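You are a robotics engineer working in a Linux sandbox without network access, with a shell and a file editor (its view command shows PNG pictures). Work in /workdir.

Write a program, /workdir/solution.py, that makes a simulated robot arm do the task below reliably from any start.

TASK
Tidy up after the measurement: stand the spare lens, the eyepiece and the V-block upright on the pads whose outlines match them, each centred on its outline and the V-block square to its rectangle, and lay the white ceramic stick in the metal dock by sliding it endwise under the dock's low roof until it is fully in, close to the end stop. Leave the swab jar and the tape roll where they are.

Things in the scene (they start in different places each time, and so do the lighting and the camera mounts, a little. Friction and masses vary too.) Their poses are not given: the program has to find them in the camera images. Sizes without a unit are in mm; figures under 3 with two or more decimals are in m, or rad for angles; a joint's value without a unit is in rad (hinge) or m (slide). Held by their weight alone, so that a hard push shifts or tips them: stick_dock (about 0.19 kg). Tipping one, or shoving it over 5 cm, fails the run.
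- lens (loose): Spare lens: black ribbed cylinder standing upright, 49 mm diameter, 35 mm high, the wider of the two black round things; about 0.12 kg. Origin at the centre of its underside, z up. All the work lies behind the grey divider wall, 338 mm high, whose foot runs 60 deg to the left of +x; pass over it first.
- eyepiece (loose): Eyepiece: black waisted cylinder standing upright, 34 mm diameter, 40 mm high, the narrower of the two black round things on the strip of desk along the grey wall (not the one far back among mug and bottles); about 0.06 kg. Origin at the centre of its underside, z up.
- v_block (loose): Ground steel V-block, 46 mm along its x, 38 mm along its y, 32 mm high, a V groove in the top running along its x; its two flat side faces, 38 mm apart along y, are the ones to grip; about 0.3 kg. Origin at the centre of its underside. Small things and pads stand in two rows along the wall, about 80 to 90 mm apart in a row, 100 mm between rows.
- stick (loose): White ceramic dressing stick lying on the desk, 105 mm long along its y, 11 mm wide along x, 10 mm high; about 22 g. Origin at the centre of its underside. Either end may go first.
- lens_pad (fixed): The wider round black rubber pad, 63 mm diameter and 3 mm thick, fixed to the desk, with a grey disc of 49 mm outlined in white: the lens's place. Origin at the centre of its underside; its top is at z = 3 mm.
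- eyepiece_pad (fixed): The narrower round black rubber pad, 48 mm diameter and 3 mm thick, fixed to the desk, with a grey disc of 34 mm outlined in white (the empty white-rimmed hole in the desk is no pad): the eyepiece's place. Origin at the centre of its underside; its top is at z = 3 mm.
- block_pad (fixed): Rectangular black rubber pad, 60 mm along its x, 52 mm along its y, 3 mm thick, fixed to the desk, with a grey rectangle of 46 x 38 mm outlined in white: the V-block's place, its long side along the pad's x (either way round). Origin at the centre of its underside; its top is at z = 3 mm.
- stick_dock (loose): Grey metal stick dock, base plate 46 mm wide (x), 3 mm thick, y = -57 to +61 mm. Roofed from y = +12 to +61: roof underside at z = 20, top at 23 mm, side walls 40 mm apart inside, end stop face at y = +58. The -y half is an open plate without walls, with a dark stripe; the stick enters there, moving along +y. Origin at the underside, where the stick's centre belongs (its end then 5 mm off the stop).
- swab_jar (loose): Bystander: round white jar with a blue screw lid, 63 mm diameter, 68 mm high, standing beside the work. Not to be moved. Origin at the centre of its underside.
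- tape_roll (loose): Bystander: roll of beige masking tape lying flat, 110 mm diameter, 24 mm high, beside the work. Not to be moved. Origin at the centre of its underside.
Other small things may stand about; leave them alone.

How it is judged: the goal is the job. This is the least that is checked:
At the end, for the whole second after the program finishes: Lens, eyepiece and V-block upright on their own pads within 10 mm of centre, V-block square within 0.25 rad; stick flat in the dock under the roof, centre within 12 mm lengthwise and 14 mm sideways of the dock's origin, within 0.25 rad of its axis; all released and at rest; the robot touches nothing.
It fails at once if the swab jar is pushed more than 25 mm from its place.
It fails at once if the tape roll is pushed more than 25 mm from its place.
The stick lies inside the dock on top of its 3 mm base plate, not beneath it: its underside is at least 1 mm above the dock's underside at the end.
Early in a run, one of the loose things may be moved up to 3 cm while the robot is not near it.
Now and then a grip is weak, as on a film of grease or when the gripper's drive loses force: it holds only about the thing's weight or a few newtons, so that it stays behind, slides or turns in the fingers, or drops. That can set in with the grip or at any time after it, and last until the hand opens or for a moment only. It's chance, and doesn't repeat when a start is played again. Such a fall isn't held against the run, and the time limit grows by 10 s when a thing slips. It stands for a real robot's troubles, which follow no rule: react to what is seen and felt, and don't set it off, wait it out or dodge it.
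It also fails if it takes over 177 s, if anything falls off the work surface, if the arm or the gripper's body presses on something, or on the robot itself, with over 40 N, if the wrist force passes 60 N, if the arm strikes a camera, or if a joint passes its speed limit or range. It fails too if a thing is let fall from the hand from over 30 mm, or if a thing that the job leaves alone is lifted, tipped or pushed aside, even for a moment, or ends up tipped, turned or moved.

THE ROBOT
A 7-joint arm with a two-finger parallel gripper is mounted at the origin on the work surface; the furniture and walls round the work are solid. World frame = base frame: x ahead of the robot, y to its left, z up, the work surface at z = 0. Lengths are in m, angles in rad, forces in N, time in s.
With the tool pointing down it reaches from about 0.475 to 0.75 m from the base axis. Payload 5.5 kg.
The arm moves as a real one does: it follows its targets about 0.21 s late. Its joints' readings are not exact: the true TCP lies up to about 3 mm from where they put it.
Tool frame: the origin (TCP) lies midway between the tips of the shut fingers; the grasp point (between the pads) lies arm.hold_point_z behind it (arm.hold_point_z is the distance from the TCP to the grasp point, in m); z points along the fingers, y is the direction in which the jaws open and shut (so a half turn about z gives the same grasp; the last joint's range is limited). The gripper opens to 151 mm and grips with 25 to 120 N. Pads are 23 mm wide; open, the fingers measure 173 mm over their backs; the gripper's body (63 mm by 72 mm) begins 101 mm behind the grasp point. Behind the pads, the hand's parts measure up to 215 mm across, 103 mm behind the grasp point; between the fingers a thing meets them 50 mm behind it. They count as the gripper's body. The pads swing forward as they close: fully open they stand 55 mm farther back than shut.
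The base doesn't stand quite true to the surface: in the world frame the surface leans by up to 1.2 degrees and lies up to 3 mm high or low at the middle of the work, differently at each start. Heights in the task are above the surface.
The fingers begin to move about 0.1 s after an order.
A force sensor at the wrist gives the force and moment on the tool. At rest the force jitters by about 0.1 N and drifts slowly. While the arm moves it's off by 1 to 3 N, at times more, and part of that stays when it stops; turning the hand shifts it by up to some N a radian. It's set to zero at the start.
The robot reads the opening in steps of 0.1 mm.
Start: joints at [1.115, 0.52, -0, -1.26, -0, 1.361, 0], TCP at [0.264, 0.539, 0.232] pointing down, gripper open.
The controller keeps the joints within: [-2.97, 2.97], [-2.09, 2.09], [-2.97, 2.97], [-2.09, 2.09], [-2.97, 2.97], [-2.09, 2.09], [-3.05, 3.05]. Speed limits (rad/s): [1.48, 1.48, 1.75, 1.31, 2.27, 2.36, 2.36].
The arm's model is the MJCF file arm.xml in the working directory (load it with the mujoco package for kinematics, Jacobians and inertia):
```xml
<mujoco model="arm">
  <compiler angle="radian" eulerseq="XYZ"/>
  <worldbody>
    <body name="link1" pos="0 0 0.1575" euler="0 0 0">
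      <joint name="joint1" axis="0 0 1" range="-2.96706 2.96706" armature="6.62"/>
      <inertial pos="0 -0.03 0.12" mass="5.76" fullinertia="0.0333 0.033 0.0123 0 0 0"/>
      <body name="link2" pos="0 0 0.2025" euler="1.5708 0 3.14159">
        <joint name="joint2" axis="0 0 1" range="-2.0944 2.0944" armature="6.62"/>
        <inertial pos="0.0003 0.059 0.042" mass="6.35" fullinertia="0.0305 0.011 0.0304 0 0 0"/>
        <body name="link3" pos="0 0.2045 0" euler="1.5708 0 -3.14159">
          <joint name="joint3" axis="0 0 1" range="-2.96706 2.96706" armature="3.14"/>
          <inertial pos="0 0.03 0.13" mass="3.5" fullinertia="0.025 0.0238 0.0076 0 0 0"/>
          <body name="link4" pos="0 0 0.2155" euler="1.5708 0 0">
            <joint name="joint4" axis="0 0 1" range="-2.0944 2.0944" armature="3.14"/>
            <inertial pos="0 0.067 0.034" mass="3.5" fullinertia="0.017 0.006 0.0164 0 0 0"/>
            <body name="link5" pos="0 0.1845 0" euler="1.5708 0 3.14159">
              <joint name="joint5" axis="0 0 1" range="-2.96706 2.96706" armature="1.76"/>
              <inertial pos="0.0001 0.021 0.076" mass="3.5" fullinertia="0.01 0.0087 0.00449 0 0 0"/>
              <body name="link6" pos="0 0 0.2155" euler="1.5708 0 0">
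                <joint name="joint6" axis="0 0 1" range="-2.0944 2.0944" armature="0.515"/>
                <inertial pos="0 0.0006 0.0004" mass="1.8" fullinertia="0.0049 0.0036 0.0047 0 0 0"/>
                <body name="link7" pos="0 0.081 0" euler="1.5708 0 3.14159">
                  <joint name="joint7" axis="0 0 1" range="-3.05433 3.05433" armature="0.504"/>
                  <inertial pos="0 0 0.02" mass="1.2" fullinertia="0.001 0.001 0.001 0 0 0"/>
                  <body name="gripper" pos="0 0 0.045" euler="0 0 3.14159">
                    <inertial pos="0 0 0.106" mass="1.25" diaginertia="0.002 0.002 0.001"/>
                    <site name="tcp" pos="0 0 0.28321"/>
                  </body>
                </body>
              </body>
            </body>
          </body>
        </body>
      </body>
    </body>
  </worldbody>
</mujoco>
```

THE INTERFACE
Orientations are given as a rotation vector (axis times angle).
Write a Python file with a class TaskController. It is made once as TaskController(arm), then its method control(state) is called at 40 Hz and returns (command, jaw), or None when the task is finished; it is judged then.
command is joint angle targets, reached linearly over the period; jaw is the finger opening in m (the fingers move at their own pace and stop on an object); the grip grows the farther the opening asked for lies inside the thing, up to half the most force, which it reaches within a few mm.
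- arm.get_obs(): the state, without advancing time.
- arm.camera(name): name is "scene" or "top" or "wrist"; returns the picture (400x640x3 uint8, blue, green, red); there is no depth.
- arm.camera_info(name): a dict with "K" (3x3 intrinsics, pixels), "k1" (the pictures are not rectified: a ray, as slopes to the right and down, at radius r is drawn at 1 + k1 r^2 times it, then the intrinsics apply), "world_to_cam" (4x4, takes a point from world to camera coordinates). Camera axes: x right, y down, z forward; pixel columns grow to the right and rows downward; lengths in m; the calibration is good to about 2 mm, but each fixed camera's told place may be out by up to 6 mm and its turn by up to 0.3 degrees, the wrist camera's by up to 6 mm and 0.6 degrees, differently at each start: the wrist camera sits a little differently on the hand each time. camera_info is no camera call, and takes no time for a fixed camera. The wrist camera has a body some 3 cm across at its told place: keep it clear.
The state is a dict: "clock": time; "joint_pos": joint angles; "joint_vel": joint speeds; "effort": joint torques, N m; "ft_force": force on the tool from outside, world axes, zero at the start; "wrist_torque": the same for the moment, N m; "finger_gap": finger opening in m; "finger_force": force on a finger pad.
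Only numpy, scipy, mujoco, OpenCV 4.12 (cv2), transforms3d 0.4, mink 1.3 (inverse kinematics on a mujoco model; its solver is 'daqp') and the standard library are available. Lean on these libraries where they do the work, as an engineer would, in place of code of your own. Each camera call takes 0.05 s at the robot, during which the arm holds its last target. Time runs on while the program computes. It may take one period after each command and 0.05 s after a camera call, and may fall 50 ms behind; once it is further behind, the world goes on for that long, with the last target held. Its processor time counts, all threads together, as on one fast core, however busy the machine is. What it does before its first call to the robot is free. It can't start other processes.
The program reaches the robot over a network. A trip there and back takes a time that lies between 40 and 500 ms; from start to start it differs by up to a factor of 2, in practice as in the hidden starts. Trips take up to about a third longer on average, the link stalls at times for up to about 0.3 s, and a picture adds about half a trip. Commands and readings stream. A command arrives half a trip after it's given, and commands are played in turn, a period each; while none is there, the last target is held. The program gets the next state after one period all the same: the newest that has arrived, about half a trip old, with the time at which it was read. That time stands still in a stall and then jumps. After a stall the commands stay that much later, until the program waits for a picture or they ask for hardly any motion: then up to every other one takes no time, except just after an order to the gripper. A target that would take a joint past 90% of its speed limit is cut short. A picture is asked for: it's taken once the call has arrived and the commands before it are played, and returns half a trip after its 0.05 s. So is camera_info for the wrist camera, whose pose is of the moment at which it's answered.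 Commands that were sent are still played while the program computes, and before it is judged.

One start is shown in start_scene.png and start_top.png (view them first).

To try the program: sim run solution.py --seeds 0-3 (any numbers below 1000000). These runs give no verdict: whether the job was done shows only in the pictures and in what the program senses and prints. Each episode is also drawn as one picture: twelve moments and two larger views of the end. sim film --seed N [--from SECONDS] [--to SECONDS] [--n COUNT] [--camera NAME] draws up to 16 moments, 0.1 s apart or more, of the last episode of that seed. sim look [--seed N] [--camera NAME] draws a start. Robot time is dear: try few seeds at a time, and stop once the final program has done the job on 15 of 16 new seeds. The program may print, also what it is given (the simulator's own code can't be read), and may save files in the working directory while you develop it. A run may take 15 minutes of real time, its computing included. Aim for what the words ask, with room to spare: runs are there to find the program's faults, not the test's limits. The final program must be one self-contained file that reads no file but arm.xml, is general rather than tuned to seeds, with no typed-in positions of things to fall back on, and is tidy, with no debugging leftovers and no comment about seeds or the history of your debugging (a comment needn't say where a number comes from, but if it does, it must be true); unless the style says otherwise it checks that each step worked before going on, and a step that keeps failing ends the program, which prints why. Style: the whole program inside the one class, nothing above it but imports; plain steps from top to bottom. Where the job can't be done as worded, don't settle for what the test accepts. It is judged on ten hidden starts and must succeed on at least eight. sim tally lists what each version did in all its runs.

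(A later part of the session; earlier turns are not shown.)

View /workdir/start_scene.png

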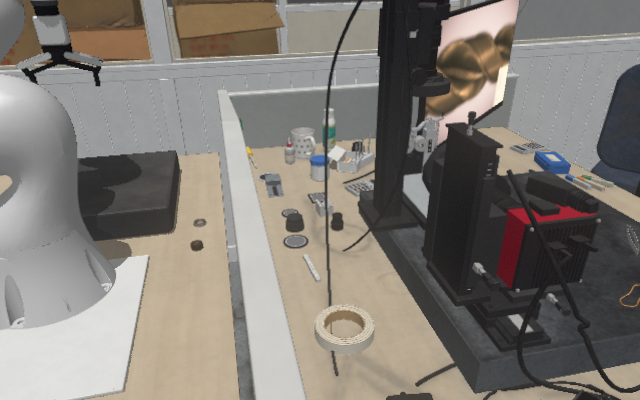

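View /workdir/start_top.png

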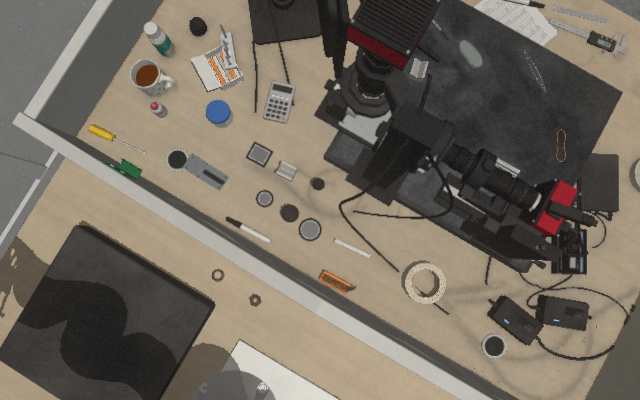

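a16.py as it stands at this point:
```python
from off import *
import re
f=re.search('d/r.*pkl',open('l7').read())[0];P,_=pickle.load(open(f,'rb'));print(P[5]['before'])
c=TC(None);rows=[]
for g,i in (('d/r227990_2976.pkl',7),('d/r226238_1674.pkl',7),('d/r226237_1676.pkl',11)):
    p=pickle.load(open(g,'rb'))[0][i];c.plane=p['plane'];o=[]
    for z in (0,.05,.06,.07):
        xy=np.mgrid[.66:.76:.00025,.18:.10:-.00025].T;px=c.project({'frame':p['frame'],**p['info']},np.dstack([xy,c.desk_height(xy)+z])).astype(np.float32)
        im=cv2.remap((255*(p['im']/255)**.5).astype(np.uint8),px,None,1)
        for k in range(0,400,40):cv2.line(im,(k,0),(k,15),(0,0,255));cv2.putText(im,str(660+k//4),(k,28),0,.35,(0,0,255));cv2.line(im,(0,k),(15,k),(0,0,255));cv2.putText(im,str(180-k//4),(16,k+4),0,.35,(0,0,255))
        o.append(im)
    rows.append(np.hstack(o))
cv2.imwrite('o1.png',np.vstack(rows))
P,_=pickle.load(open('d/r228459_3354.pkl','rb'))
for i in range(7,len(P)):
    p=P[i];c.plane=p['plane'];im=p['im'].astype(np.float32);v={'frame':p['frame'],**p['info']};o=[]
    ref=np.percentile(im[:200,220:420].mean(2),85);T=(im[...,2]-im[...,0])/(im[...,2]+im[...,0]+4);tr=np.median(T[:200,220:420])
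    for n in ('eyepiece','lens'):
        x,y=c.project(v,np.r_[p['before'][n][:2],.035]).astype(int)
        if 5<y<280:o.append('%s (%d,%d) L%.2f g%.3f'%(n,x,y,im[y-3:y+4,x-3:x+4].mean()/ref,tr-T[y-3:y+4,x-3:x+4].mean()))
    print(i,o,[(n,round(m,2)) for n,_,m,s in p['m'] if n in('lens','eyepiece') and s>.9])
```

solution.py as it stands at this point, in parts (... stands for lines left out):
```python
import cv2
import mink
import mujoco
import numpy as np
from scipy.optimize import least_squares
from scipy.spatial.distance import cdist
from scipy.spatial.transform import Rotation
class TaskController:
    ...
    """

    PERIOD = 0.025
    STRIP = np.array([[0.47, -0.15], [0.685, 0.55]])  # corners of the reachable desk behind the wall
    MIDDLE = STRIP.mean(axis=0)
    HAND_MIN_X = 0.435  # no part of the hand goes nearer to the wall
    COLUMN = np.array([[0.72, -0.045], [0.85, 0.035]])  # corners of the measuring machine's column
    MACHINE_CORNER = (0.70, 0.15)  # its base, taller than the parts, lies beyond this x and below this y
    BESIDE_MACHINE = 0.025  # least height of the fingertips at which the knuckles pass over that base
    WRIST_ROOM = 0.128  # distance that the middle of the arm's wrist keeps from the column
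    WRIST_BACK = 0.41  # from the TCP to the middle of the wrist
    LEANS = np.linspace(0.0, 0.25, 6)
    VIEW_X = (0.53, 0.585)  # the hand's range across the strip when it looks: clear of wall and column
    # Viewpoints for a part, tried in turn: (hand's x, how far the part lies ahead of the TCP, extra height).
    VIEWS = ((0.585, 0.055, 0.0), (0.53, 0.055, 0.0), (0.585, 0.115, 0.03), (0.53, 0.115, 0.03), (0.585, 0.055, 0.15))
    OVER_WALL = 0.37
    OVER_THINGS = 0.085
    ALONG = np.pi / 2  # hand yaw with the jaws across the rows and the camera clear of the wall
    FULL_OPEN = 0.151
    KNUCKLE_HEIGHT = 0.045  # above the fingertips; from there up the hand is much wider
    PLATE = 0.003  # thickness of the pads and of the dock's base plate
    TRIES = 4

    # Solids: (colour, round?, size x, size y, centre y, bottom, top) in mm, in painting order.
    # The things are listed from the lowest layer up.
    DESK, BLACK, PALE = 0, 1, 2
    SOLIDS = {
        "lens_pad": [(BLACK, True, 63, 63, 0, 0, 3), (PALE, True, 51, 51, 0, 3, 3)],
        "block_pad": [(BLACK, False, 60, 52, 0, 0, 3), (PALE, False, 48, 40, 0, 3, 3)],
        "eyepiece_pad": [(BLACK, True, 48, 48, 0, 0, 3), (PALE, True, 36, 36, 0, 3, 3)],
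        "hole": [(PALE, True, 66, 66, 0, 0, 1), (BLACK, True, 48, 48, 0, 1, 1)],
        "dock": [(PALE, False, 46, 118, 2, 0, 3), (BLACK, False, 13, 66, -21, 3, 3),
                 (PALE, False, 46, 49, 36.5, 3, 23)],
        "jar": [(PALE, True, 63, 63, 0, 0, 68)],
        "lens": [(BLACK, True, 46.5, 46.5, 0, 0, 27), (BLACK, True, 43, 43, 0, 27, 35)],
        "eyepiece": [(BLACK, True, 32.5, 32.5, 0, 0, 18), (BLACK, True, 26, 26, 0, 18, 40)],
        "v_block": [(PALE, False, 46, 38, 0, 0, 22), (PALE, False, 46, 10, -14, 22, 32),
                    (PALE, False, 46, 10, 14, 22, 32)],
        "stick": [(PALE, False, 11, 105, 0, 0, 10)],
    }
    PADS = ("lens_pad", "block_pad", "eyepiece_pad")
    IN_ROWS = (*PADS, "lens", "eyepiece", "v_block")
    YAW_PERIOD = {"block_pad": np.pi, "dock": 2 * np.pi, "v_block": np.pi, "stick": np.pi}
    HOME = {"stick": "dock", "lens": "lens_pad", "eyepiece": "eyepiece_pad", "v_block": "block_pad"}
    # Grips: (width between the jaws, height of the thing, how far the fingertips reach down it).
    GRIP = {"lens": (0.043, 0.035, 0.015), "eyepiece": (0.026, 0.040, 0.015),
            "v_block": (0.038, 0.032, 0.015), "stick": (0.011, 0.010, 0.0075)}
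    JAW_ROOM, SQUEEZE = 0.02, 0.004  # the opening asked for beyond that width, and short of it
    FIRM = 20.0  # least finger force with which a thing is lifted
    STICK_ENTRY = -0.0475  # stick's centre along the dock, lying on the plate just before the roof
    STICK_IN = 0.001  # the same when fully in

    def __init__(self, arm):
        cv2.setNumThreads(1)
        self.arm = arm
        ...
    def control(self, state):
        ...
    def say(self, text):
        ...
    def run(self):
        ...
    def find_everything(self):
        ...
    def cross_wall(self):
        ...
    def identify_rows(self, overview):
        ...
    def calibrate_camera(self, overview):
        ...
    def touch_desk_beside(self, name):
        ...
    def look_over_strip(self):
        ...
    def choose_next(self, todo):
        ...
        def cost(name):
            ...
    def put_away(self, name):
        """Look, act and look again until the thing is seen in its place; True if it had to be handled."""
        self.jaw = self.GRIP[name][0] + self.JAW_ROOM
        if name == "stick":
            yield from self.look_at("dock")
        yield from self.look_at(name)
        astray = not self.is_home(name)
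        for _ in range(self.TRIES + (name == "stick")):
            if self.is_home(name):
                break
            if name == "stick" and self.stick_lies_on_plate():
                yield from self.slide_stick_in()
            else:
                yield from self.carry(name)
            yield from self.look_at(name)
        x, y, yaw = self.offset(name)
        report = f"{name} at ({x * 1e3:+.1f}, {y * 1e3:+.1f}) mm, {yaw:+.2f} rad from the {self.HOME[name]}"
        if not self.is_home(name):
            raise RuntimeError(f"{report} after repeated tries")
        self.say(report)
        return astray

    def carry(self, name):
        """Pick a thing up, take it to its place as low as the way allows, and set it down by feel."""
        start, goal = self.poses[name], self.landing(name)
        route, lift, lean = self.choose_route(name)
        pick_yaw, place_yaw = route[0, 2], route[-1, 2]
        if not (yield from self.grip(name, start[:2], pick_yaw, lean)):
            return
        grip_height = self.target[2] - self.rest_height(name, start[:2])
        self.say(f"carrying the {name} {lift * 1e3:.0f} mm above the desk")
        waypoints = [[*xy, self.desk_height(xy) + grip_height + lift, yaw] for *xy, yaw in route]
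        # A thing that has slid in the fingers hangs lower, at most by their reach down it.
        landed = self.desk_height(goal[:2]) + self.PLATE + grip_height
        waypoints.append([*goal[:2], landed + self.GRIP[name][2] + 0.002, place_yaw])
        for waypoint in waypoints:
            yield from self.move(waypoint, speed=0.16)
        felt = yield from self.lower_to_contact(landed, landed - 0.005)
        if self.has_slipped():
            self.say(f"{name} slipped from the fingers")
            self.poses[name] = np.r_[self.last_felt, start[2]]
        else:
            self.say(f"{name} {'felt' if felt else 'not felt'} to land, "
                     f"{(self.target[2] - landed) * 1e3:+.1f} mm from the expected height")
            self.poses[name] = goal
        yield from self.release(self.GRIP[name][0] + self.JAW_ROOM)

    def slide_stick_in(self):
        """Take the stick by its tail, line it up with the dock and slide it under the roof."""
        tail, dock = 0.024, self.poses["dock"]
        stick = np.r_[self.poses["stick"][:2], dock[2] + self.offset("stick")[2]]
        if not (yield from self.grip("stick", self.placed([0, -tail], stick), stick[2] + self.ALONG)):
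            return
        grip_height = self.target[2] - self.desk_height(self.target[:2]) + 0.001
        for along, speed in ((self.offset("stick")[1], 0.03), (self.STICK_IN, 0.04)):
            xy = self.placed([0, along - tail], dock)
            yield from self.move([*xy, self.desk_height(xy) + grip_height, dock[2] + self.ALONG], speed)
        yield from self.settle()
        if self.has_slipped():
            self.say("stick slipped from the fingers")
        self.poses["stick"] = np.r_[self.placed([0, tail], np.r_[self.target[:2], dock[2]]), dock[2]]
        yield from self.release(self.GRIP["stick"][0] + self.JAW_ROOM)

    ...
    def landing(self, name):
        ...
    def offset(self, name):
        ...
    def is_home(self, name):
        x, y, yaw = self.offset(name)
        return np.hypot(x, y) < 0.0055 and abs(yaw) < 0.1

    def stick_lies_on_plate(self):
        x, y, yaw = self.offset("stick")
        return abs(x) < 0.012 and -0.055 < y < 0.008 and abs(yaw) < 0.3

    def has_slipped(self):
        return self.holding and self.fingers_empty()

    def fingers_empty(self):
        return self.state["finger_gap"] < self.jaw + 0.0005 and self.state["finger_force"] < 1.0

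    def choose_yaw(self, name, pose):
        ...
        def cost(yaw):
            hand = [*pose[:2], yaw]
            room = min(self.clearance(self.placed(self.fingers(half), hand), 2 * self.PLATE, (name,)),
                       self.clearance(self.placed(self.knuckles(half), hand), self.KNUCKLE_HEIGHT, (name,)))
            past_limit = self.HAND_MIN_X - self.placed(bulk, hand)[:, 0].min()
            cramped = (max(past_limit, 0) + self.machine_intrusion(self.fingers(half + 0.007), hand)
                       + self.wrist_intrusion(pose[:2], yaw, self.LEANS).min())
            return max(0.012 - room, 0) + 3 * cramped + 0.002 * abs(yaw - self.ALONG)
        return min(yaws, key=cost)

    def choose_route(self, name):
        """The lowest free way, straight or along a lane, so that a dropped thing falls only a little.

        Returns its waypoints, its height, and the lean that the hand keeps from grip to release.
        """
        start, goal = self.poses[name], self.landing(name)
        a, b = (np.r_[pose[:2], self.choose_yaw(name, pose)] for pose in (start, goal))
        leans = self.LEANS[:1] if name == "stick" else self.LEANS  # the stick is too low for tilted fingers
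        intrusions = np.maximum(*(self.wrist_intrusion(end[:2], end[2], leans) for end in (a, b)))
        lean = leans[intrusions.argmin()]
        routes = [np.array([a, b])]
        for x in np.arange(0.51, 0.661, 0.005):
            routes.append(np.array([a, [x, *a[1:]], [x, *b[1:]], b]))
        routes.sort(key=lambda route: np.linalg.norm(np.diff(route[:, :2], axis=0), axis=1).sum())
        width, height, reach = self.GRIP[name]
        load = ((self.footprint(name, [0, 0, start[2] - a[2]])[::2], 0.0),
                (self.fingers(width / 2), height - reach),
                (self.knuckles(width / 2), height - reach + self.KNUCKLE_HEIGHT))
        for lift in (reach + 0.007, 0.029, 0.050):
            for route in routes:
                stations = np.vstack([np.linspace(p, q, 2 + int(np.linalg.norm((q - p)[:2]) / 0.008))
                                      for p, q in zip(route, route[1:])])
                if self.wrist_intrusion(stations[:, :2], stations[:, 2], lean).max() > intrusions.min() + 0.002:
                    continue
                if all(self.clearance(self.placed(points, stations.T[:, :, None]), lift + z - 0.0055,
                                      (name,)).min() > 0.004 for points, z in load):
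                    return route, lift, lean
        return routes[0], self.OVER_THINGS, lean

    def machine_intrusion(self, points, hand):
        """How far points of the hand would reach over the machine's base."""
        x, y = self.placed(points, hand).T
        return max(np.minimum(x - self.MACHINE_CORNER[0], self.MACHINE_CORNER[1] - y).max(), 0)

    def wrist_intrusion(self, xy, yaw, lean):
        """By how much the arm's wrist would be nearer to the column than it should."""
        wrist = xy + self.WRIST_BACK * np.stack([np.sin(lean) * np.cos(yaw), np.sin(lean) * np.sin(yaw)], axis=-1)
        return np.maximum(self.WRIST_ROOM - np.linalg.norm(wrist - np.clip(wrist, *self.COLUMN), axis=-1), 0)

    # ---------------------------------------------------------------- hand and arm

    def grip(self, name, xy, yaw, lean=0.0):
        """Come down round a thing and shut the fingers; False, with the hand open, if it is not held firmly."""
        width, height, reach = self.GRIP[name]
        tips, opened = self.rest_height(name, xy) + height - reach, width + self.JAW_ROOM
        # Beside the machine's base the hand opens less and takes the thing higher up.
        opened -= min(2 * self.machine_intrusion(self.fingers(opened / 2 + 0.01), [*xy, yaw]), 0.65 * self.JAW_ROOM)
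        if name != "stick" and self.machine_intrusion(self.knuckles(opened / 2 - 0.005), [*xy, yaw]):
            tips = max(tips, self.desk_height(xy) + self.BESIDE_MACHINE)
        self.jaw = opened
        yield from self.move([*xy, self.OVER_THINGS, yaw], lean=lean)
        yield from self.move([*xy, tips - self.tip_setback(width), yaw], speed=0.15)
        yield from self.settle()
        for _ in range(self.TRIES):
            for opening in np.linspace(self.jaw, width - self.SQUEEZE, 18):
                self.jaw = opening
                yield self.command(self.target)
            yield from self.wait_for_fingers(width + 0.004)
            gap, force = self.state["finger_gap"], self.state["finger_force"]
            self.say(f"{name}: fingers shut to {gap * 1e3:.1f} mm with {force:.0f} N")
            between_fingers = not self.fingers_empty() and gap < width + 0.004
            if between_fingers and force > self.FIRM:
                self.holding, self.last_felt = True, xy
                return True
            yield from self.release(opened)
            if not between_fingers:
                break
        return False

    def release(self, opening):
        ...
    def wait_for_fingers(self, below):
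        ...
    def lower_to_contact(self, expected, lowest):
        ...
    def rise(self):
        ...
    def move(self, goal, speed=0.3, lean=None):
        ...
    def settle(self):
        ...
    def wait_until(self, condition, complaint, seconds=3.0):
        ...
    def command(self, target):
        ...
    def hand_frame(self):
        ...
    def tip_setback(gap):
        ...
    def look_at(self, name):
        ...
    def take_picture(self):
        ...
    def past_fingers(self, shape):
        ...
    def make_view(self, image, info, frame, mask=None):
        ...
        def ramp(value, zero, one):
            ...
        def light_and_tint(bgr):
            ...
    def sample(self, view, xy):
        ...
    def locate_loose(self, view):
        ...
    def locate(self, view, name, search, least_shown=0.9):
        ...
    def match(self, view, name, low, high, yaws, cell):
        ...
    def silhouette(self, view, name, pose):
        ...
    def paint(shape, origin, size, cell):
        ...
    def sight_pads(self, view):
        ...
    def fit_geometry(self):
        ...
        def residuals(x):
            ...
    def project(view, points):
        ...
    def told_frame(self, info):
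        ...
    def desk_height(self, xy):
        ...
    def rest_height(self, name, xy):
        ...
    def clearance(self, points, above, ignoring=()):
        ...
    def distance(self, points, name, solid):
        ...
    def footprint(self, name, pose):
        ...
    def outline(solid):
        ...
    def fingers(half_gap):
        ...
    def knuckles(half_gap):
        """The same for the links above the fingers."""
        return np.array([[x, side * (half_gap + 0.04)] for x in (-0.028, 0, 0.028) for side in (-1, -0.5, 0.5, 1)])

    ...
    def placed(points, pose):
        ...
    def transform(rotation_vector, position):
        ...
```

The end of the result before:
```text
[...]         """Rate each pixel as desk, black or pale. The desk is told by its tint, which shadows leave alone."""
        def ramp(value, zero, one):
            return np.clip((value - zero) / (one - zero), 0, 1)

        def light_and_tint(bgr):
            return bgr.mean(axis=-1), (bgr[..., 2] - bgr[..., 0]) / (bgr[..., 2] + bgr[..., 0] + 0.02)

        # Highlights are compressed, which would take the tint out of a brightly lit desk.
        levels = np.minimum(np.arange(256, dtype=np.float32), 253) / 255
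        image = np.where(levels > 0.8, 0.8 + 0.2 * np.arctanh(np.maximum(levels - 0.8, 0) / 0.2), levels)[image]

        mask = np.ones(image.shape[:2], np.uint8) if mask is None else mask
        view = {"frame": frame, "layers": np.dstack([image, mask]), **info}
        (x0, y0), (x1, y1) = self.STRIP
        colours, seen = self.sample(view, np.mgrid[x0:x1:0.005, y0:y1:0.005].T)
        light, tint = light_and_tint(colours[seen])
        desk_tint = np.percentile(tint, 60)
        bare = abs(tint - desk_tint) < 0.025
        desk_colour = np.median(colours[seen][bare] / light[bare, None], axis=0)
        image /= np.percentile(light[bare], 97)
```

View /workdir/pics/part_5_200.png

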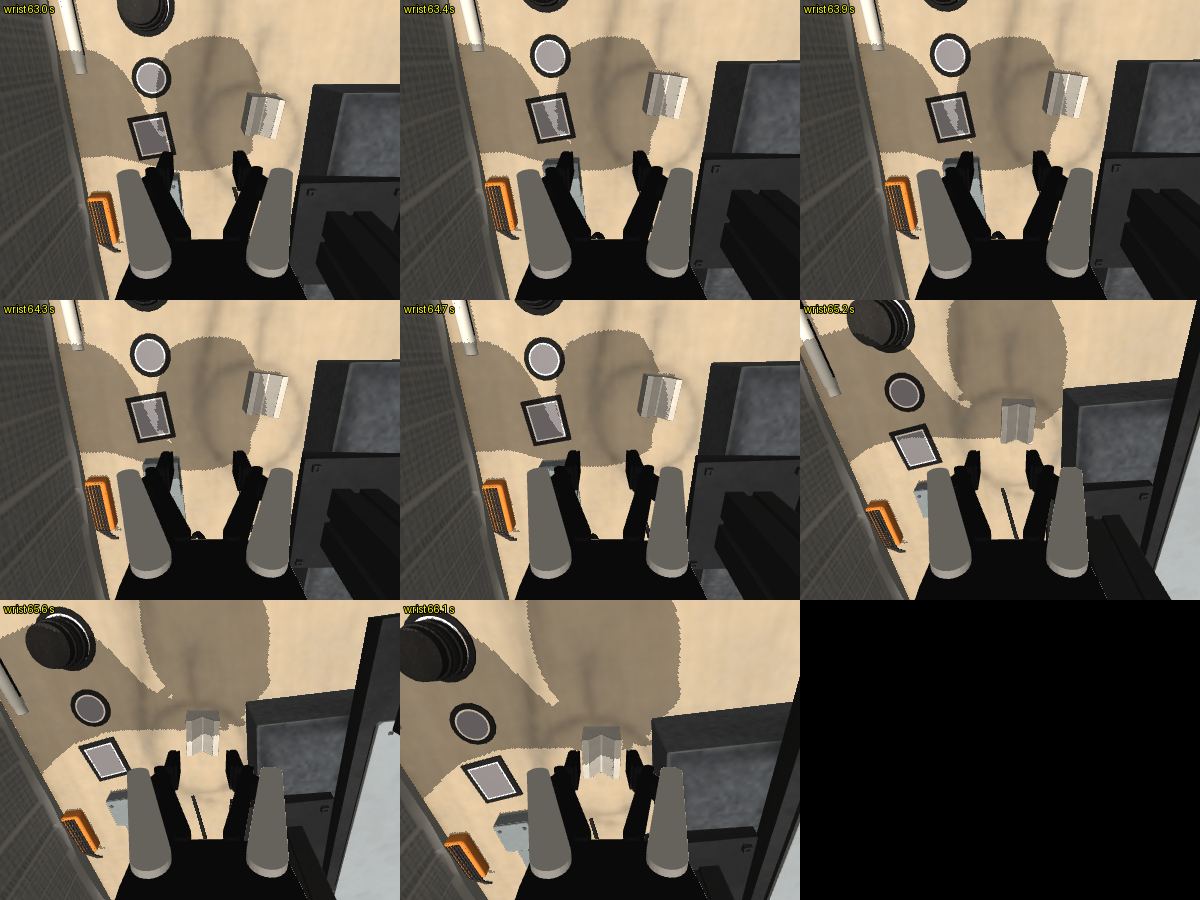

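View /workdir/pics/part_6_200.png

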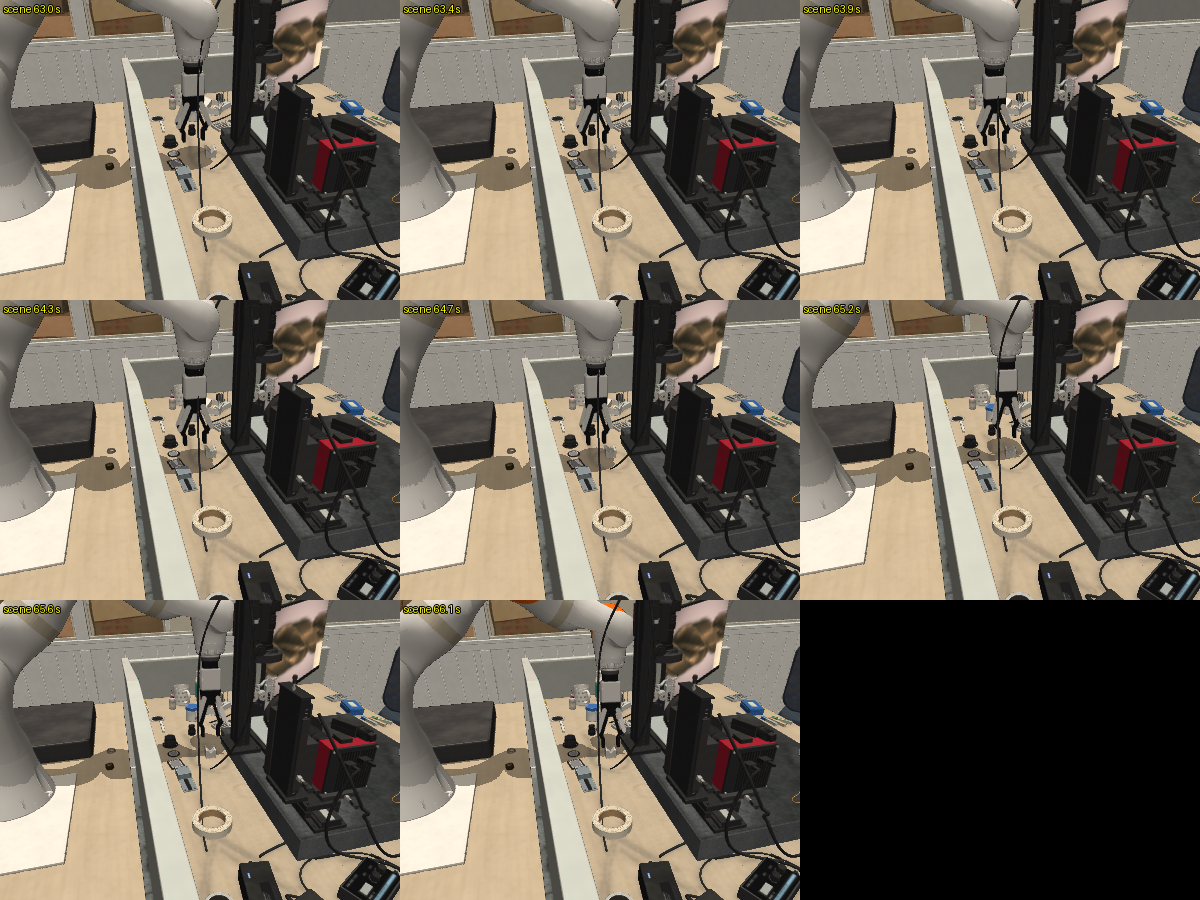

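```bash
cd /workdir && cat lay.py devtail.py a15.py; ls -la d | head -60
```

```text
from off import *
import sys
c=TC(None);o=[]
for a in sys.argv[1:]:
    f,i=a.split(':');p=pickle.load(open(glob.glob('d/r*'+f+'*')[0],'rb'))[0][int(i)];c.plane=p['plane']
    v=c.make_view(p['im'],p['info'],p['frame'],p['mask'])
    o.append(np.vstack([cv2.resize(x[20:240,200:420],None,fx=1.8,fy=1.8,interpolation=0) for x in (p['im'],np.uint8(v['layers'][...,:3]*255))]))
cv2.imwrite('o1.png',np.hstack(o))


import pickle, os, time
Base=TaskController
class TaskController(Base):
    def __init__(s,arm):
        super().__init__(arm); s.log=[]; s.pics=[]; s.ms=[]
    def control(s,st):
        r=super().control(st)
        s.log.append(np.r_[st['clock'],s.target,s.hand_frame()[:3,3],st['ft_force'],st['finger_gap'],st['finger_force'],s.jaw])
        if r is None:
            f='d/r%d_%d.pkl'%(time.time()%1e6,os.getpid()); print(f)
            pickle.dump((s.pics,np.array(s.log)),open(f,'wb'))
        return r
    def make_view(s,image,info,frame,mask=None):
        s.pics.append(dict(im=image,info=info,frame=frame,mask=mask,t=s.state['clock'],before={k:v.copy() for k,v in s.poses.items()},plane=s.plane.copy(),m=[],after={}))
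        return super().make_view(image,info,frame,mask)
    def match(s,view,name,low,high,yaws,cell):
        r=super().match(view,name,low,high,yaws,cell)
        if cell<.002: s.pics[-1]['m'].append((name,r[0].copy(),r[1],r[2])); 
        return r
    def locate(s,*a,**k):
        r=super().locate(*a,**k); s.pics[-1]['after']={k:v.copy() for k,v in s.poses.items()}; return r
from off import *
P,_=pickle.load(open('d/r227990_2976.pkl','rb'));c=TC(None);c.poses=dict(P[7]['after']);c.mount=np.eye(4);c.mount[0,3]=.098
for N,xy in [(n,p) for n in ('lens','eyepiece') for p in ((.645,.12),(.66,.105),(.675,.12),(.5,.07))]:
    c.poses[N]=np.array([*xy,1.4]);t=time.time();r=c.choose_route(N);print(xy,r[0].round(3).tolist(),r[1:],c.wrist_intrusion(np.array(xy),r[0][0,2],r[2]),round(time.time()-t,2))
print(c.choose_route('stick'))
total 417252
drwxr-xr-x 2 agent agent     4096 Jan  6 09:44 .
drwxr-xr-x 4 agent agent     4096 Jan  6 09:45 ..
-rw-r--r-- 1 agent agent 18684432 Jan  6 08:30 e.pkl
-rw-r--r-- 1 agent agent  2305694 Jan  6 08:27 p0_969_63176.pkl
-rw-r--r-- 1 agent agent  2305694 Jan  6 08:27 p1_968_63344.pkl
-rw-r--r-- 1 agent agent  2305694 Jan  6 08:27 p2_970_63594.pkl
-rw-r--r-- 1 agent agent  2305694 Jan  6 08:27 p3_967_64010.pkl
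-rw-r--r-- 1 agent agent  2305694 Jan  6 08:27 p4_1002_69190.pkl
-rw-r--r-- 1 agent agent  2305694 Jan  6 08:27 p5_999_69483.pkl
-rw-r--r-- 1 agent agent 19689299 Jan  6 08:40 r224849_1305.pkl
-rw-r--r-- 1 agent agent 11197178 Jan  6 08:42 r224962_1394.pkl
-rw-r--r-- 1 agent agent 24902394 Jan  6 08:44 r225043_1393.pkl
-rw-r--r-- 1 agent agent 19730120 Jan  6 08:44 r225045_1395.pkl
-rw-r--r-- 1 agent agent 17588286 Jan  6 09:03 r226214_1673.pkl
-rw-r--r-- 1 agent agent 19746023 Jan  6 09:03 r226225_1672.pkl
-rw-r--r-- 1 agent agent 19766139 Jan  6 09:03 r226237_1676.pkl
-rw-r--r-- 1 agent agent 20783200 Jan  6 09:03 r226238_1674.pkl
-rw-r--r-- 1 agent agent 19737940 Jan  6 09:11 r226682_2005.pkl
-rw-r--r-- 1 agent agent 20823858 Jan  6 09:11 r226695_2002.pkl
-rw-r--r-- 1 agent agent 20821111 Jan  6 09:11 r226699_2006.pkl
-rw-r--r-- 1 agent agent 19729512 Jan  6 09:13 r226802_2054.pkl
-rw-r--r-- 1 agent agent 19789952 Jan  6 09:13 r226804_2046.pkl
-rw-r--r-- 1 agent agent  6010121 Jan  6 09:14 r226850_2125.pkl
-rw-r--r-- 1 agent agent 16497396 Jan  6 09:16 r226991_2254.pkl
-rw-r--r-- 1 agent agent 16521394 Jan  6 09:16 r226999_2253.pkl
-rw-r--r-- 1 agent agent 20785614 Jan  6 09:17 r227040_2255.pkl
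-rw-r--r-- 1 agent agent 21874193 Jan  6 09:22 r227331_2442.pkl
-rw-r--r-- 1 agent agent 24046355 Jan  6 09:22 r227370_2441.pkl
-rw-r--r-- 1 agent agent 12239702 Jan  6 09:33 r227990_2976.pkl
-rw-r--r-- 1 agent agent 16454572 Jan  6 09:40 r228459_3354.pkl
-rw-r--r-- 1 agent agent  5960496 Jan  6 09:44 r228651_3436.pkl
```

```bash
cd /workdir && cat off.py; cat > a16.py <<'E'
from off import *
for f in sorted(glob.glob('d/r*.pkl')):
    P,_=pickle.load(open(f,'rb'))
    p=P[min(7,len(P)-1)]['after']
    print(f[-8:-4],' '.join(f"{k[:6]}{'P' if 'pad' in k else ''}({v[0]:.3f},{v[1]:.3f}{',%.2f'%(v[2]%np.pi) if k in('v_block','block_pad','dock','stick') else ''})" for k,v in sorted(p.items()) if k not in('hole','jar')))
c=TC(None)
c.ik.update(np.array([1.115,0.52,0,-1.26,0,1.361,0]))
for t in np.linspace(0,1,100): c.command([0.3+0.3*t,.5-.4*t,.1,1.5])
for xy in ((.658,.105),(.62,.105),(.62,.14),(.66,.07)):
  for lean in (0,.1,.2):
    c.lean=lean
    for y in np.linspace(1.5,3.0,40): q,_=c.command([*xy,.02,y])
    print(xy,lean,q.round(2))
E
python a16.py
```

```text
from u import *
import time
from solution import TaskController as TC
class Dbg(TC):
    def match(s,view,name,low,high,yaws,cell):
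        r=super().match(view,name,low,high,yaws,cell)
        if cell<.002: s.out.append('%s %s m%.2f s%.2f'%(name,np.round(r[0]*[1e3,1e3,57.3],1),r[1],r[2]))
        return r
class Arm:
    def __init__(s,d): s.d=d
    def camera(s,n): return s.d[n][0]
    def camera_info(s,n): return s.d[n][1]
def draw(c,view,im,k=2):
    im=cv2.resize(im,None,fx=k,fy=k,interpolation=cv2.INTER_CUBIC)
    for n,p in c.poses.items():
        for _,o in c.silhouette(view,n,p):
            px=(c.project(view,np.c_[o,c.desk_height(o)])+.5)*k-.5
            cv2.polylines(im,[cv2.convexHull(np.int32(np.clip(px,-3000,3000)*16))],True,(0,0,255),1,cv2.LINE_AA,4)
    return im
if __name__=='__main__':
  for f in sorted(glob.glob('d/p*')):
    d=pickle.load(open(f,'rb'));c=Dbg(Arm(d));c.out=[];c.state=d['st'];t=time.time();c.find_everything();print(f,time.time()-t);print(' | '.join(c.out))
  P,L=pickle.load(open('d/e.pkl','rb'))
  d['top']=P[0][1:3];c=Dbg(Arm(d));c.out=[];c.state=d['st'];c.find_everything()
  W=[p for p in P if p[0]=='wrist']
  def mk(p):
    c.state=p[3];h=c.hand_frame();v=c.make_view(p[1],c.wrist_info,h@c.mount,c.past_fingers(p[1].shape));v['hand']=h;return v
  v=mk(W[0]);c.out=[]
  for n in c.SOLIDS:c.locate(v,n,.045)
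  print(c.out)
  for r in range(3):
    c.sightings=[];c.out=[]
    if r==2:c.touches=[np.array([.585,.31,.0072])]
    for p in W[:8]:c.sight_pads(mk(p))
    t=time.time();print(c.fit_geometry(),time.time()-t,c.plane,(np.linalg.inv(c.told_mount)@c.mount)[:3].ravel(),len(c.sightings))
  print('\n'.join(sorted(c.out)));ims=[];c.out=[]
  for p in W:
    t=time.time();v=mk(p);c.locate_loose(v);print(round(time.time()-t,2),end=' ');im=p[1].copy();im[v['layers'][...,3]==0,1]+=40;ims.append(draw(c,v,im)[:640,280:1080])
  print('\n'.join(sorted(c.out,key=lambda s:s[:4])))
  cv2.imwrite('o1.png',np.vstack([np.hstack([ims[i],ims[j]]) for i,j in ((2,3),(7,12))]))
1305 block_P(0.635,0.219,1.63) dock(0.530,0.402,0.01) eyepie(0.540,0.082) eyepieP(0.638,0.119) lens(0.535,0.156) lens_pP(0.526,0.222) stick(0.536,-0.055,0.06) v_bloc(0.631,0.307,1.33)
1394 block_P(0.631,0.128,1.77) dock(0.524,0.390,0.03) eyepie(0.525,0.073) eyepieP(0.525,0.146) lens(0.631,0.207) lens_pP(0.638,0.295) stick(0.529,-0.050,0.01) v_bloc(0.534,0.230,1.60)
1393 block_P(0.635,0.219,1.63) dock(0.530,0.402,0.01) eyepie(0.539,0.082) eyepieP(0.638,0.119) lens(0.535,0.155) lens_pP(0.526,0.222) stick(0.536,-0.055,0.06) v_bloc(0.631,0.307,1.33)
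1395 block_P(0.535,0.157,1.67) dock(0.539,-0.044,0.03) eyepie(0.634,0.214) eyepieP(0.527,0.230) lens(0.628,0.301) lens_pP(0.633,0.116) stick(0.530,0.392,3.05) v_bloc(0.522,0.100,1.42)
1673 block_P(0.532,0.228,1.40) dock(0.528,-0.053,3.06) eyepie(0.524,0.076) eyepieP(0.636,0.127) lens(0.628,0.207) lens_pP(0.528,0.150) stick(0.527,0.404,0.06) v_bloc(0.648,0.301,1.44)
1672 block_P(0.519,0.233,1.50) dock(0.534,-0.042,0.03) eyepie(0.524,0.150) eyepieP(0.629,0.207) lens(0.612,0.106) lens_pP(0.528,0.071) stick(0.516,0.395,3.01) v_bloc(0.640,0.297,1.58)
1676 block_P(0.533,0.161,1.43) dock(0.540,-0.045,0.11) eyepie(0.636,0.210) eyepieP(0.527,0.075) lens(0.514,0.249) lens_pP(0.641,0.125) stick(0.524,0.391,0.05) v_bloc(0.639,0.304,1.56)
1674 block_P(0.631,0.127,1.77) dock(0.524,0.389,0.03) eyepie(0.525,0.073) eyepieP(0.525,0.146) lens(0.633,0.190) lens_pP(0.638,0.295) stick(0.529,-0.051,0.01) v_bloc(0.534,0.229,1.60)
2005 block_P(0.534,0.227,1.57) dock(0.523,0.397,0.12) eyepie(0.525,0.142) eyepieP(0.640,0.297) lens(0.625,0.104) lens_pP(0.640,0.217) stick(0.541,-0.046,3.12) v_bloc(0.519,0.073,1.75)
2002 block_P(0.532,0.228,1.40) dock(0.528,-0.053,3.06) eyepie(0.524,0.076) eyepieP(0.636,0.127) lens(0.628,0.207) lens_pP(0.528,0.150) stick(0.527,0.404,0.05) v_bloc(0.648,0.301,1.43)
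2006 block_P(0.538,0.229,1.48) dock(0.522,0.397,3.04) eyepie(0.640,0.212) eyepieP(0.629,0.297) lens(0.639,0.140) lens_pP(0.527,0.064) stick(0.534,-0.056,0.03) v_bloc(0.525,0.150,1.45)
2054 block_P(0.637,0.206,1.76) dock(0.510,0.396,3.09) eyepie(0.522,0.233) eyepieP(0.523,0.151) lens(0.529,0.077) lens_pP(0.643,0.121) stick(0.528,-0.047,3.05) v_bloc(0.629,0.306,1.49)
2046 block_P(0.628,0.296,1.76) dock(0.522,0.402,3.07) eyepie(0.620,0.131) eyepieP(0.525,0.152) lens(0.524,0.234) lens_pP(0.634,0.218) stick(0.536,-0.048,3.11) v_bloc(0.520,0.071,1.36)
2125 block_P(0.527,0.067,1.40) dock(0.542,0.415,3.08) eyepie(0.633,0.127) eyepieP(0.534,0.158) lens(0.528,0.222) lens_pP(0.638,0.303) stick(0.532,-0.057,3.07) v_bloc(0.629,0.215,1.48)
2254 block_P(0.534,0.069,1.56) dock(0.526,0.404,3.13) eyepie(0.628,0.117) eyepieP(0.532,0.152) lens(0.640,0.200) lens_pP(0.639,0.306) stick(0.535,-0.057,3.13) v_bloc(0.538,0.230,1.58)
2253 block_P(0.528,0.068,1.40) dock(0.542,0.415,3.08) eyepie(0.633,0.127) eyepieP(0.534,0.158) lens(0.528,0.225) lens_pP(0.638,0.303) stick(0.530,-0.057,3.07) v_bloc(0.628,0.214,1.47)
2255 block_P(0.628,0.296,1.76) dock(0.522,0.402,3.07) eyepie(0.620,0.131) eyepieP(0.525,0.152) lens(0.524,0.234) lens_pP(0.634,0.218) stick(0.536,-0.048,3.11) v_bloc(0.520,0.071,1.36)
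2442 block_P(0.526,0.064,1.72) dock(0.530,0.398,3.06) eyepie(0.524,0.156) eyepieP(0.635,0.206) lens(0.626,0.127) lens_pP(0.528,0.239) stick(0.535,-0.044,0.09) v_bloc(0.650,0.327,1.59)
2441 block_P(0.528,0.068,1.40) dock(0.542,0.415,3.08) eyepie(0.633,0.127) eyepieP(0.534,0.158) lens(0.528,0.225) lens_pP(0.638,0.303) stick(0.530,-0.056,3.07) v_bloc(0.628,0.214,1.47)
2976 block_P(0.528,0.062,1.57) dock(0.529,0.398,3.13) eyepie(0.636,0.310) eyepieP(0.637,0.212) lens(0.538,0.228) lens_pP(0.526,0.144) stick(0.531,-0.057,0.03) v_bloc(0.619,0.122,1.59)
3354 block_P(0.635,0.116,1.64) dock(0.542,-0.048,0.08) eyepie(0.531,0.226) eyepieP(0.536,0.154) lens(0.520,0.081) lens_pP(0.627,0.298) stick(0.526,0.398,3.13) v_bloc(0.638,0.217,1.58)
3436 block_P(0.521,0.072,1.74) dock(0.534,-0.050,0.06) eyepie(0.628,0.297) eyepieP(0.525,0.147) lens(0.634,0.211) lens_pP(0.525,0.224) stick(0.516,0.394,3.13) v_bloc(0.658,0.105,1.45)
(0.658, 0.105) 0 [-0.37  0.87  0.   -1.23 -0.    1.04 -2.84]
(0.658, 0.105) 0.1 [-0.35  0.79  0.   -1.39 -0.04  0.87 -2.8 ]
(0.658, 0.105) 0.2 [-0.32  0.73  0.   -1.53 -0.1   0.7  -2.73]
(0.62, 0.105) 0 [-0.36  0.79  0.   -1.38 -0.    0.97 -2.83]
(0.62, 0.105) 0.1 [-0.33  0.72  0.   -1.52 -0.04  0.81 -2.78]
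(0.62, 0.105) 0.2 [-0.31  0.66  0.   -1.65 -0.12  0.64 -2.7 ]
(0.62, 0.14) 0 [-0.3   0.81  0.   -1.35 -0.    0.98 -2.78]
(0.62, 0.14) 0.1 [-0.28  0.73  0.   -1.5  -0.05  0.82 -2.72]
(0.62, 0.14) 0.2 [-0.25  0.67  0.   -1.63 -0.13  0.66 -2.63]
(0.66, 0.07) 0 [-0.42  0.86  0.   -1.24 -0.    1.04 -2.89]
(0.66, 0.07) 0.1 [-0.4   0.78  0.   -1.4  -0.03  0.86 -2.86]
(0.66, 0.07) 0.2 [-0.38  0.72  0.   -1.54 -0.09  0.69 -2.8 ]
```

```bash
cd /workdir && cat > a17.py <<'E'
from off import *
P,L=pickle.load(open(glob.glob('d/r*3354*')[0],'rb'))
o=[]
for i,p in enumerate(P):
    g=L[np.searchsorted(L[:,0],p['t']).clip(0,len(L)-1),11]
    print(i,p['t'],g)
print(P[3]['info']['K'],P[3]['info']['k1'])
sel=[5,7,9,13]
ims=[cv2.resize(P[i]['im'][170:400,120:520],None,fx=2,fy=2,interpolation=cv2.INTER_CUBIC) for i in sel]
cv2.imwrite('o1.png',np.vstack([np.hstack(ims[:2]),np.hstack(ims[2:])]))
E
python a17.py
```

View /workdir/o1.png

```text
0 0.0 0.150813
1 6.975 0.150813
2 9.9833 0.150813
3 12.95 0.150813
4 15.8583 0.150813
5 18.7917 -0.0
6 35.1333 -0.0
7 46.2917 0.150813
8 48.8583 0.045981
9 50.875 0.045981
10 53.0917 0.045981
11 55.2667 0.045981
12 70.925 0.045981
13 72.9667 0.045981
14 75.1333 0.062946
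15 77.1 0.062946
[[332.7267   0.     318.9277]
 [  0.     332.7267 202.2889]
 [  0.       0.       1.    ]] 0.008219647040754712
```

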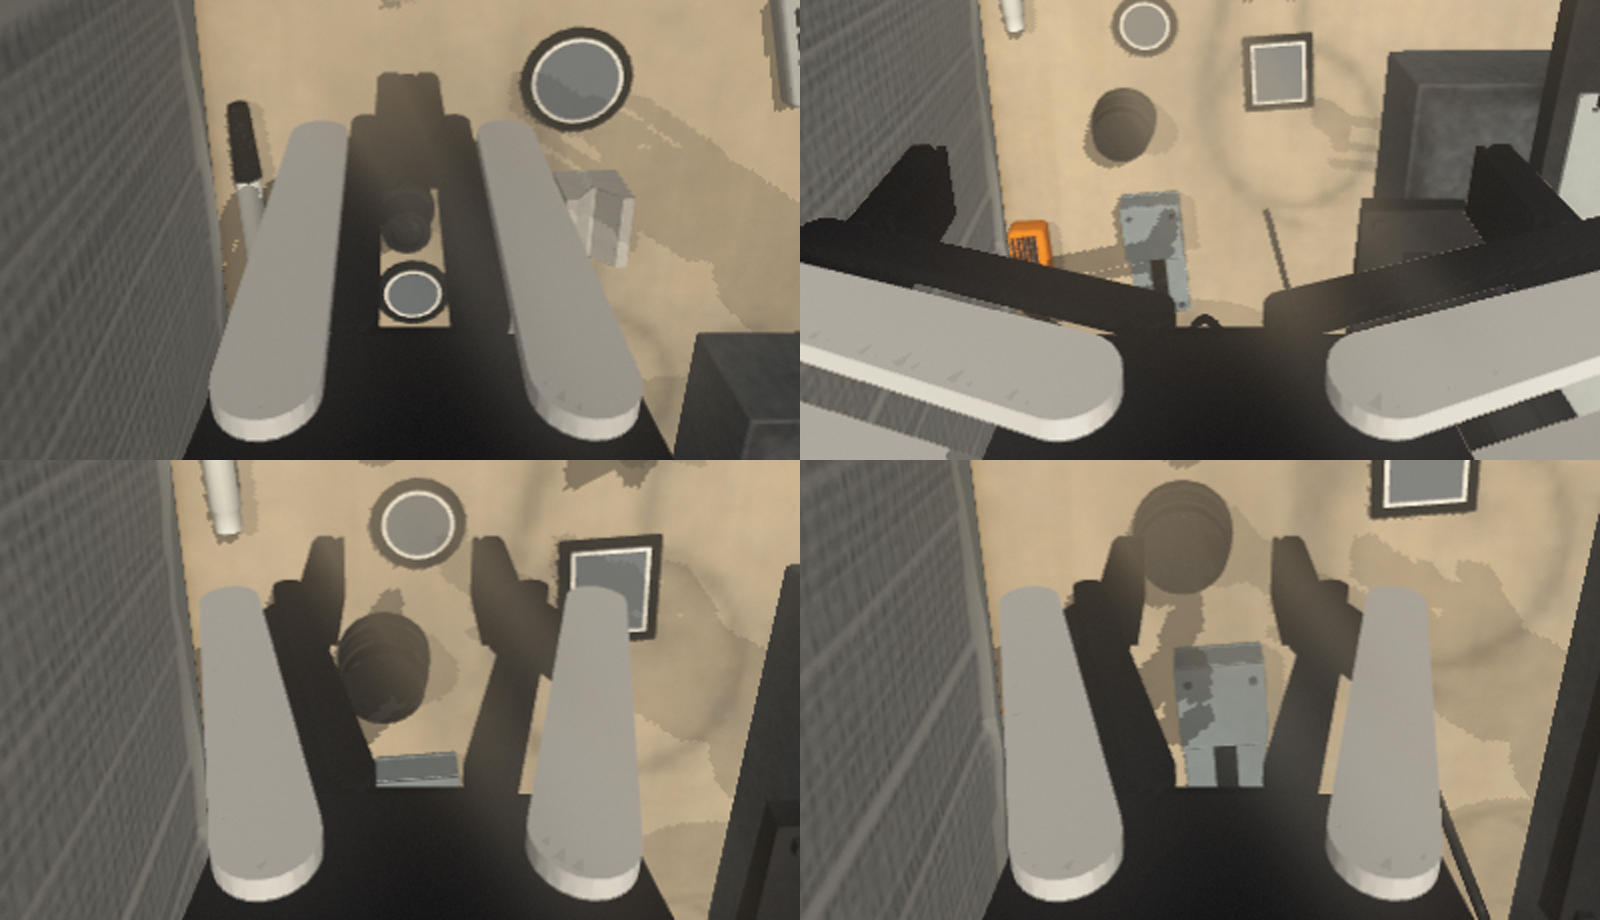

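```bash
cd /workdir && cp solution.py v17.py && python - <<'E'
s=open('solution.py').read()
def R(a,b):
    global s
    assert s.count(a)==1,a
    s=s.replace(a,b)
R('''    MACHINE_CORNER = (0.70, 0.15)  # its base, taller than the parts, lies beyond this x and below this y
    BESIDE_MACHINE = 0.025  # least height of the fingertips at which the knuckles pass over that base
''','''    MACHINE_CORNER = (0.70, 0.15)  # its base, too tall for the knuckles, lies beyond this x and below this y
''')
R('''    FULL_OPEN = 0.151
''','''    MOST_YAW = 3.1  # near the end of the last joint's range
    FULL_OPEN = 0.151
''')
R('''    JAW_ROOM, SQUEEZE = 0.02, 0.004  # the opening asked for beyond that width, and short of it
''','''    BLOCK_BY_ENDS = (0.046, 0.032, 0.022)
    JAW_ROOM, LEAST_JAW_ROOM = 0.02, 0.007  # the opening beyond that width
    SQUEEZE = 0.004  # the opening asked for short of it
''')
R('''                yield from self.slide_stick_in()
            else:
''','''                yield from self.slide_stick_in()
            elif name == "v_block" and self.block_is_cramped():
                yield from self.draw_block_out()
            else:
''')
R('''        route, lift, lean = self.choose_route(name)
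        pick_yaw, place_yaw = route[0, 2], route[-1, 2]
        if not (yield from self.grip(name, start[:2], pick_yaw, lean)):
''','''        route, lift, lean = self.choose_route(name)
        if not (yield from self.grip(name, route[0], lean)):
''')
R("landed + self.GRIP[name][2] + 0.002, place_yaw])","landed + self.GRIP[name][2] + 0.002, route[-1, 2]])")
R('''        yield from self.release(self.GRIP[name][0] + self.JAW_ROOM)

''','''        yield from self.release(self.choose_opening(self.GRIP[name][0], route[-1]))

    def draw_block_out(self):
        """Take the V-block by its ends and draw it away from the machine, to make room for the proper grip."""
        x, y, yaw = self.poses["v_block"]
        yaw = min(yaw % np.pi + np.pi / 2, self.MOST_YAW)
        lean = self.LEANS[self.wrist_intrusion([x, y], yaw, self.LEANS).argmin()]
        if not (yield from self.grip("v_block", [x, y, yaw], lean, self.BLOCK_BY_ENDS)):
            return
        self.say("drawing the v_block away from the machine")
        xy = np.array([self.MACHINE_CORNER[0] - 0.075, y])
        grip_height = self.target[2] - self.desk_height(self.target[:2]) + 0.001
        yield from self.move([*xy, self.desk_height(xy) + grip_height, yaw], speed=0.05)
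        yield from self.settle()
        self.poses["v_block"][:2] = xy
        yield from self.release(self.BLOCK_BY_ENDS[0] + self.JAW_ROOM)

''')
R('''self.grip("stick", self.placed([0, -tail], stick), stick[2] + self.ALONG)):''','''self.grip("stick", [*self.placed([0, -tail], stick), stick[2] + self.ALONG])):''')
R('''    def has_slipped(self):''','''    def block_is_cramped(self):
        pose = self.poses["v_block"]
        return self.machine_intrusion(self.GRIP["v_block"][0] + self.LEAST_JAW_ROOM, pose) > 0

    def has_slipped(self):''')
R('''self.machine_intrusion(self.fingers(half + 0.007), hand)''','''self.machine_intrusion(2 * half, hand)''')
R('''    def choose_route(self, name):''','''    def choose_opening(self, width, hand):
        """The opening round a thing: less than usual beside the machine's base."""
        intrusion = self.machine_intrusion(width + self.JAW_ROOM, hand)
        return width + max(self.JAW_ROOM - 2 * intrusion, self.LEAST_JAW_ROOM)

    def choose_route(self, name):''')
R('''                if self.wrist_intrusion(stations[:, :2], stations[:, 2], lean).max() > intrusions.min() + 0.002:
                    continue
                if all(self.clearance(self.placed(points, stations.T[:, :, None]), lift + z - 0.0055,
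                                      (name,)).min() > 0.004 for points, z in load):
''','''                hands = stations.T[:, :, None]
                if (self.wrist_intrusion(stations[:, :2], stations[:, 2], lean).max() > intrusions.min() + 0.002
                        or self.machine_intrusion(width, hands) > at_ends + 0.002):
                    continue
                if all(self.clearance(self.placed(points, hands), lift + z - 0.0055, (name,)).min() > 0.004
                       for points, z in load):
''')
R('''        width, height, reach = self.GRIP[name]
        load =''','''        width, height, reach = self.GRIP[name]
        at_ends = max(self.machine_intrusion(width, end) for end in (a, b))
        load =''')
R('''    def machine_intrusion(self, points, hand):
        """How far points of the hand would reach over the machine's base."""
        x, y = self.placed(points, hand).T
''','''    def machine_intrusion(self, opening, hand):
        """How far the knuckles, with only 1 mm to spare, would reach into the machine's base."""
        x, y = self.placed(self.knuckles(opening / 2 - 0.007), hand).T
''')
R('''    def grip(self, name, xy, yaw, lean=0.0):''','''    def grip(self, name, hand, lean=0.0, sizes=None):''')
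R('''        width, height, reach = self.GRIP[name]
        tips, opened = self.rest_height(name, xy) + height - reach, width + self.JAW_ROOM
        # Beside the machine's base the hand opens less and takes the thing higher up.
        opened -= min(2 * self.machine_intrusion(self.fingers(opened / 2 + 0.01), [*xy, yaw]), 0.65 * self.JAW_ROOM)
        if name != "stick" and self.machine_intrusion(self.knuckles(opened / 2 - 0.005), [*xy, yaw]):
            tips = max(tips, self.desk_height(xy) + self.BESIDE_MACHINE)
        self.jaw = opened
''','''        width, height, reach = sizes or self.GRIP[name]
        xy, yaw = hand[:2], hand[2]
        tips = self.rest_height(name, xy) + height - reach
        self.jaw = opened = self.choose_opening(width, hand)
''')
R('''"""The same for the links above the fingers."""''','''"""The same for the links above the fingers, with 8 mm to spare."""''')
open('solution.py','w').write(s)
E
cat > a15.py <<'E'
from off import *
P,_=pickle.load(open('d/r227990_2976.pkl','rb'));c=TC(None);c.poses=dict(P[7]['after']);c.mount=np.eye(4);c.mount[0,3]=.098
keep=dict(c.poses)
for N,xy in [(n,p) for n in ('lens','eyepiece','v_block') for p in ((.625,.11),(.635,.12),(.645,.12),(.66,.105),(.675,.12))]:
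    c.poses=dict(keep); c.poses['v_block']=keep[N]
    c.poses[N]=np.array([*xy,1.4]);t=time.time();r=c.choose_route(N);print(N,xy,r[0].round(3).tolist(),r[1:],round(c.wrist_intrusion(np.array(xy),r[0][0,2],r[2]),3),c.machine_intrusion(c.GRIP[N][0],r[0][0]),round(c.choose_opening(c.GRIP[N][0],r[0][0]),3),c.block_is_cramped(),round(time.time()-t,2))
E
python a15.py
```

```text
lens (0.625, 0.11) [[0.625, 0.11, 1.571], [0.526, 0.144, 1.571]] (0.022, np.float64(0.05)) 0.0 0 0.063 False 0.01
lens (0.635, 0.12) [[0.635, 0.12, 1.571], [0.526, 0.144, 1.571]] (0.022, np.float64(0.05)) 0.0 0 0.063 False 0.01
lens (0.645, 0.12) [[0.645, 0.12, 2.618], [0.526, 0.144, 1.571]] (0.022, np.float64(0.05)) 0.0 0 0.063 False 0.01
lens (0.66, 0.105) [[0.66, 0.105, 2.88], [0.526, 0.144, 1.571]] (0.022, np.float64(0.1)) 0.0 0 0.063 False 0.01
lens (0.675, 0.12) [[0.675, 0.12, 2.88], [0.526, 0.144, 1.571]] (0.022, np.float64(0.15000000000000002)) 0.0 0.009098742115137615 0.051 False 0.01
eyepiece (0.625, 0.11) [[0.625, 0.11, 1.571], [0.637, 0.212, 1.571]] (0.022, np.float64(0.05)) 0.0 0 0.046 False 0.01
eyepiece (0.635, 0.12) [[0.635, 0.12, 1.571], [0.637, 0.212, 1.571]] (0.022, np.float64(0.05)) 0.0 0 0.046 False 0.01
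eyepiece (0.645, 0.12) [[0.645, 0.12, 2.618], [0.637, 0.212, 1.571]] (0.022, np.float64(0.05)) 0.0 0 0.046 False 0.01
eyepiece (0.66, 0.105) [[0.66, 0.105, 2.88], [0.637, 0.212, 1.571]] (0.022, np.float64(0.1)) 0.0 0 0.046 False 0.01
eyepiece (0.675, 0.12) [[0.675, 0.12, 2.88], [0.637, 0.212, 1.571]] (0.022, np.float64(0.15000000000000002)) 0.0 0.007998761173451996 0.033 False 0.01
v_block (0.625, 0.11) [[0.625, 0.11, 1.4], [0.528, 0.062, 1.566]] (0.022, np.float64(0.05)) 0.0 0 0.058 False 0.0
v_block (0.635, 0.12) [[0.635, 0.12, 1.4], [0.528, 0.062, 1.566]] (0.022, np.float64(0.05)) 0.0 0 0.056 False 0.0
v_block (0.645, 0.12) [[0.645, 0.12, 1.4], [0.528, 0.062, 1.566]] (0.022, np.float64(0.1)) 0.0 0.0010024659606067132 0.045 True 0.0
v_block (0.66, 0.105) [[0.66, 0.105, 1.4], [0.528, 0.062, 1.566]] (0.022, np.float64(0.15000000000000002)) 0.0 0.016002465960606727 0.045 True 0.0
v_block (0.675, 0.12) [[0.675, 0.12, 1.4], [0.528, 0.062, 1.566]] (0.022, np.float64(0.1)) 0.0 0.026243385959400012 0.045 True 0.0
```

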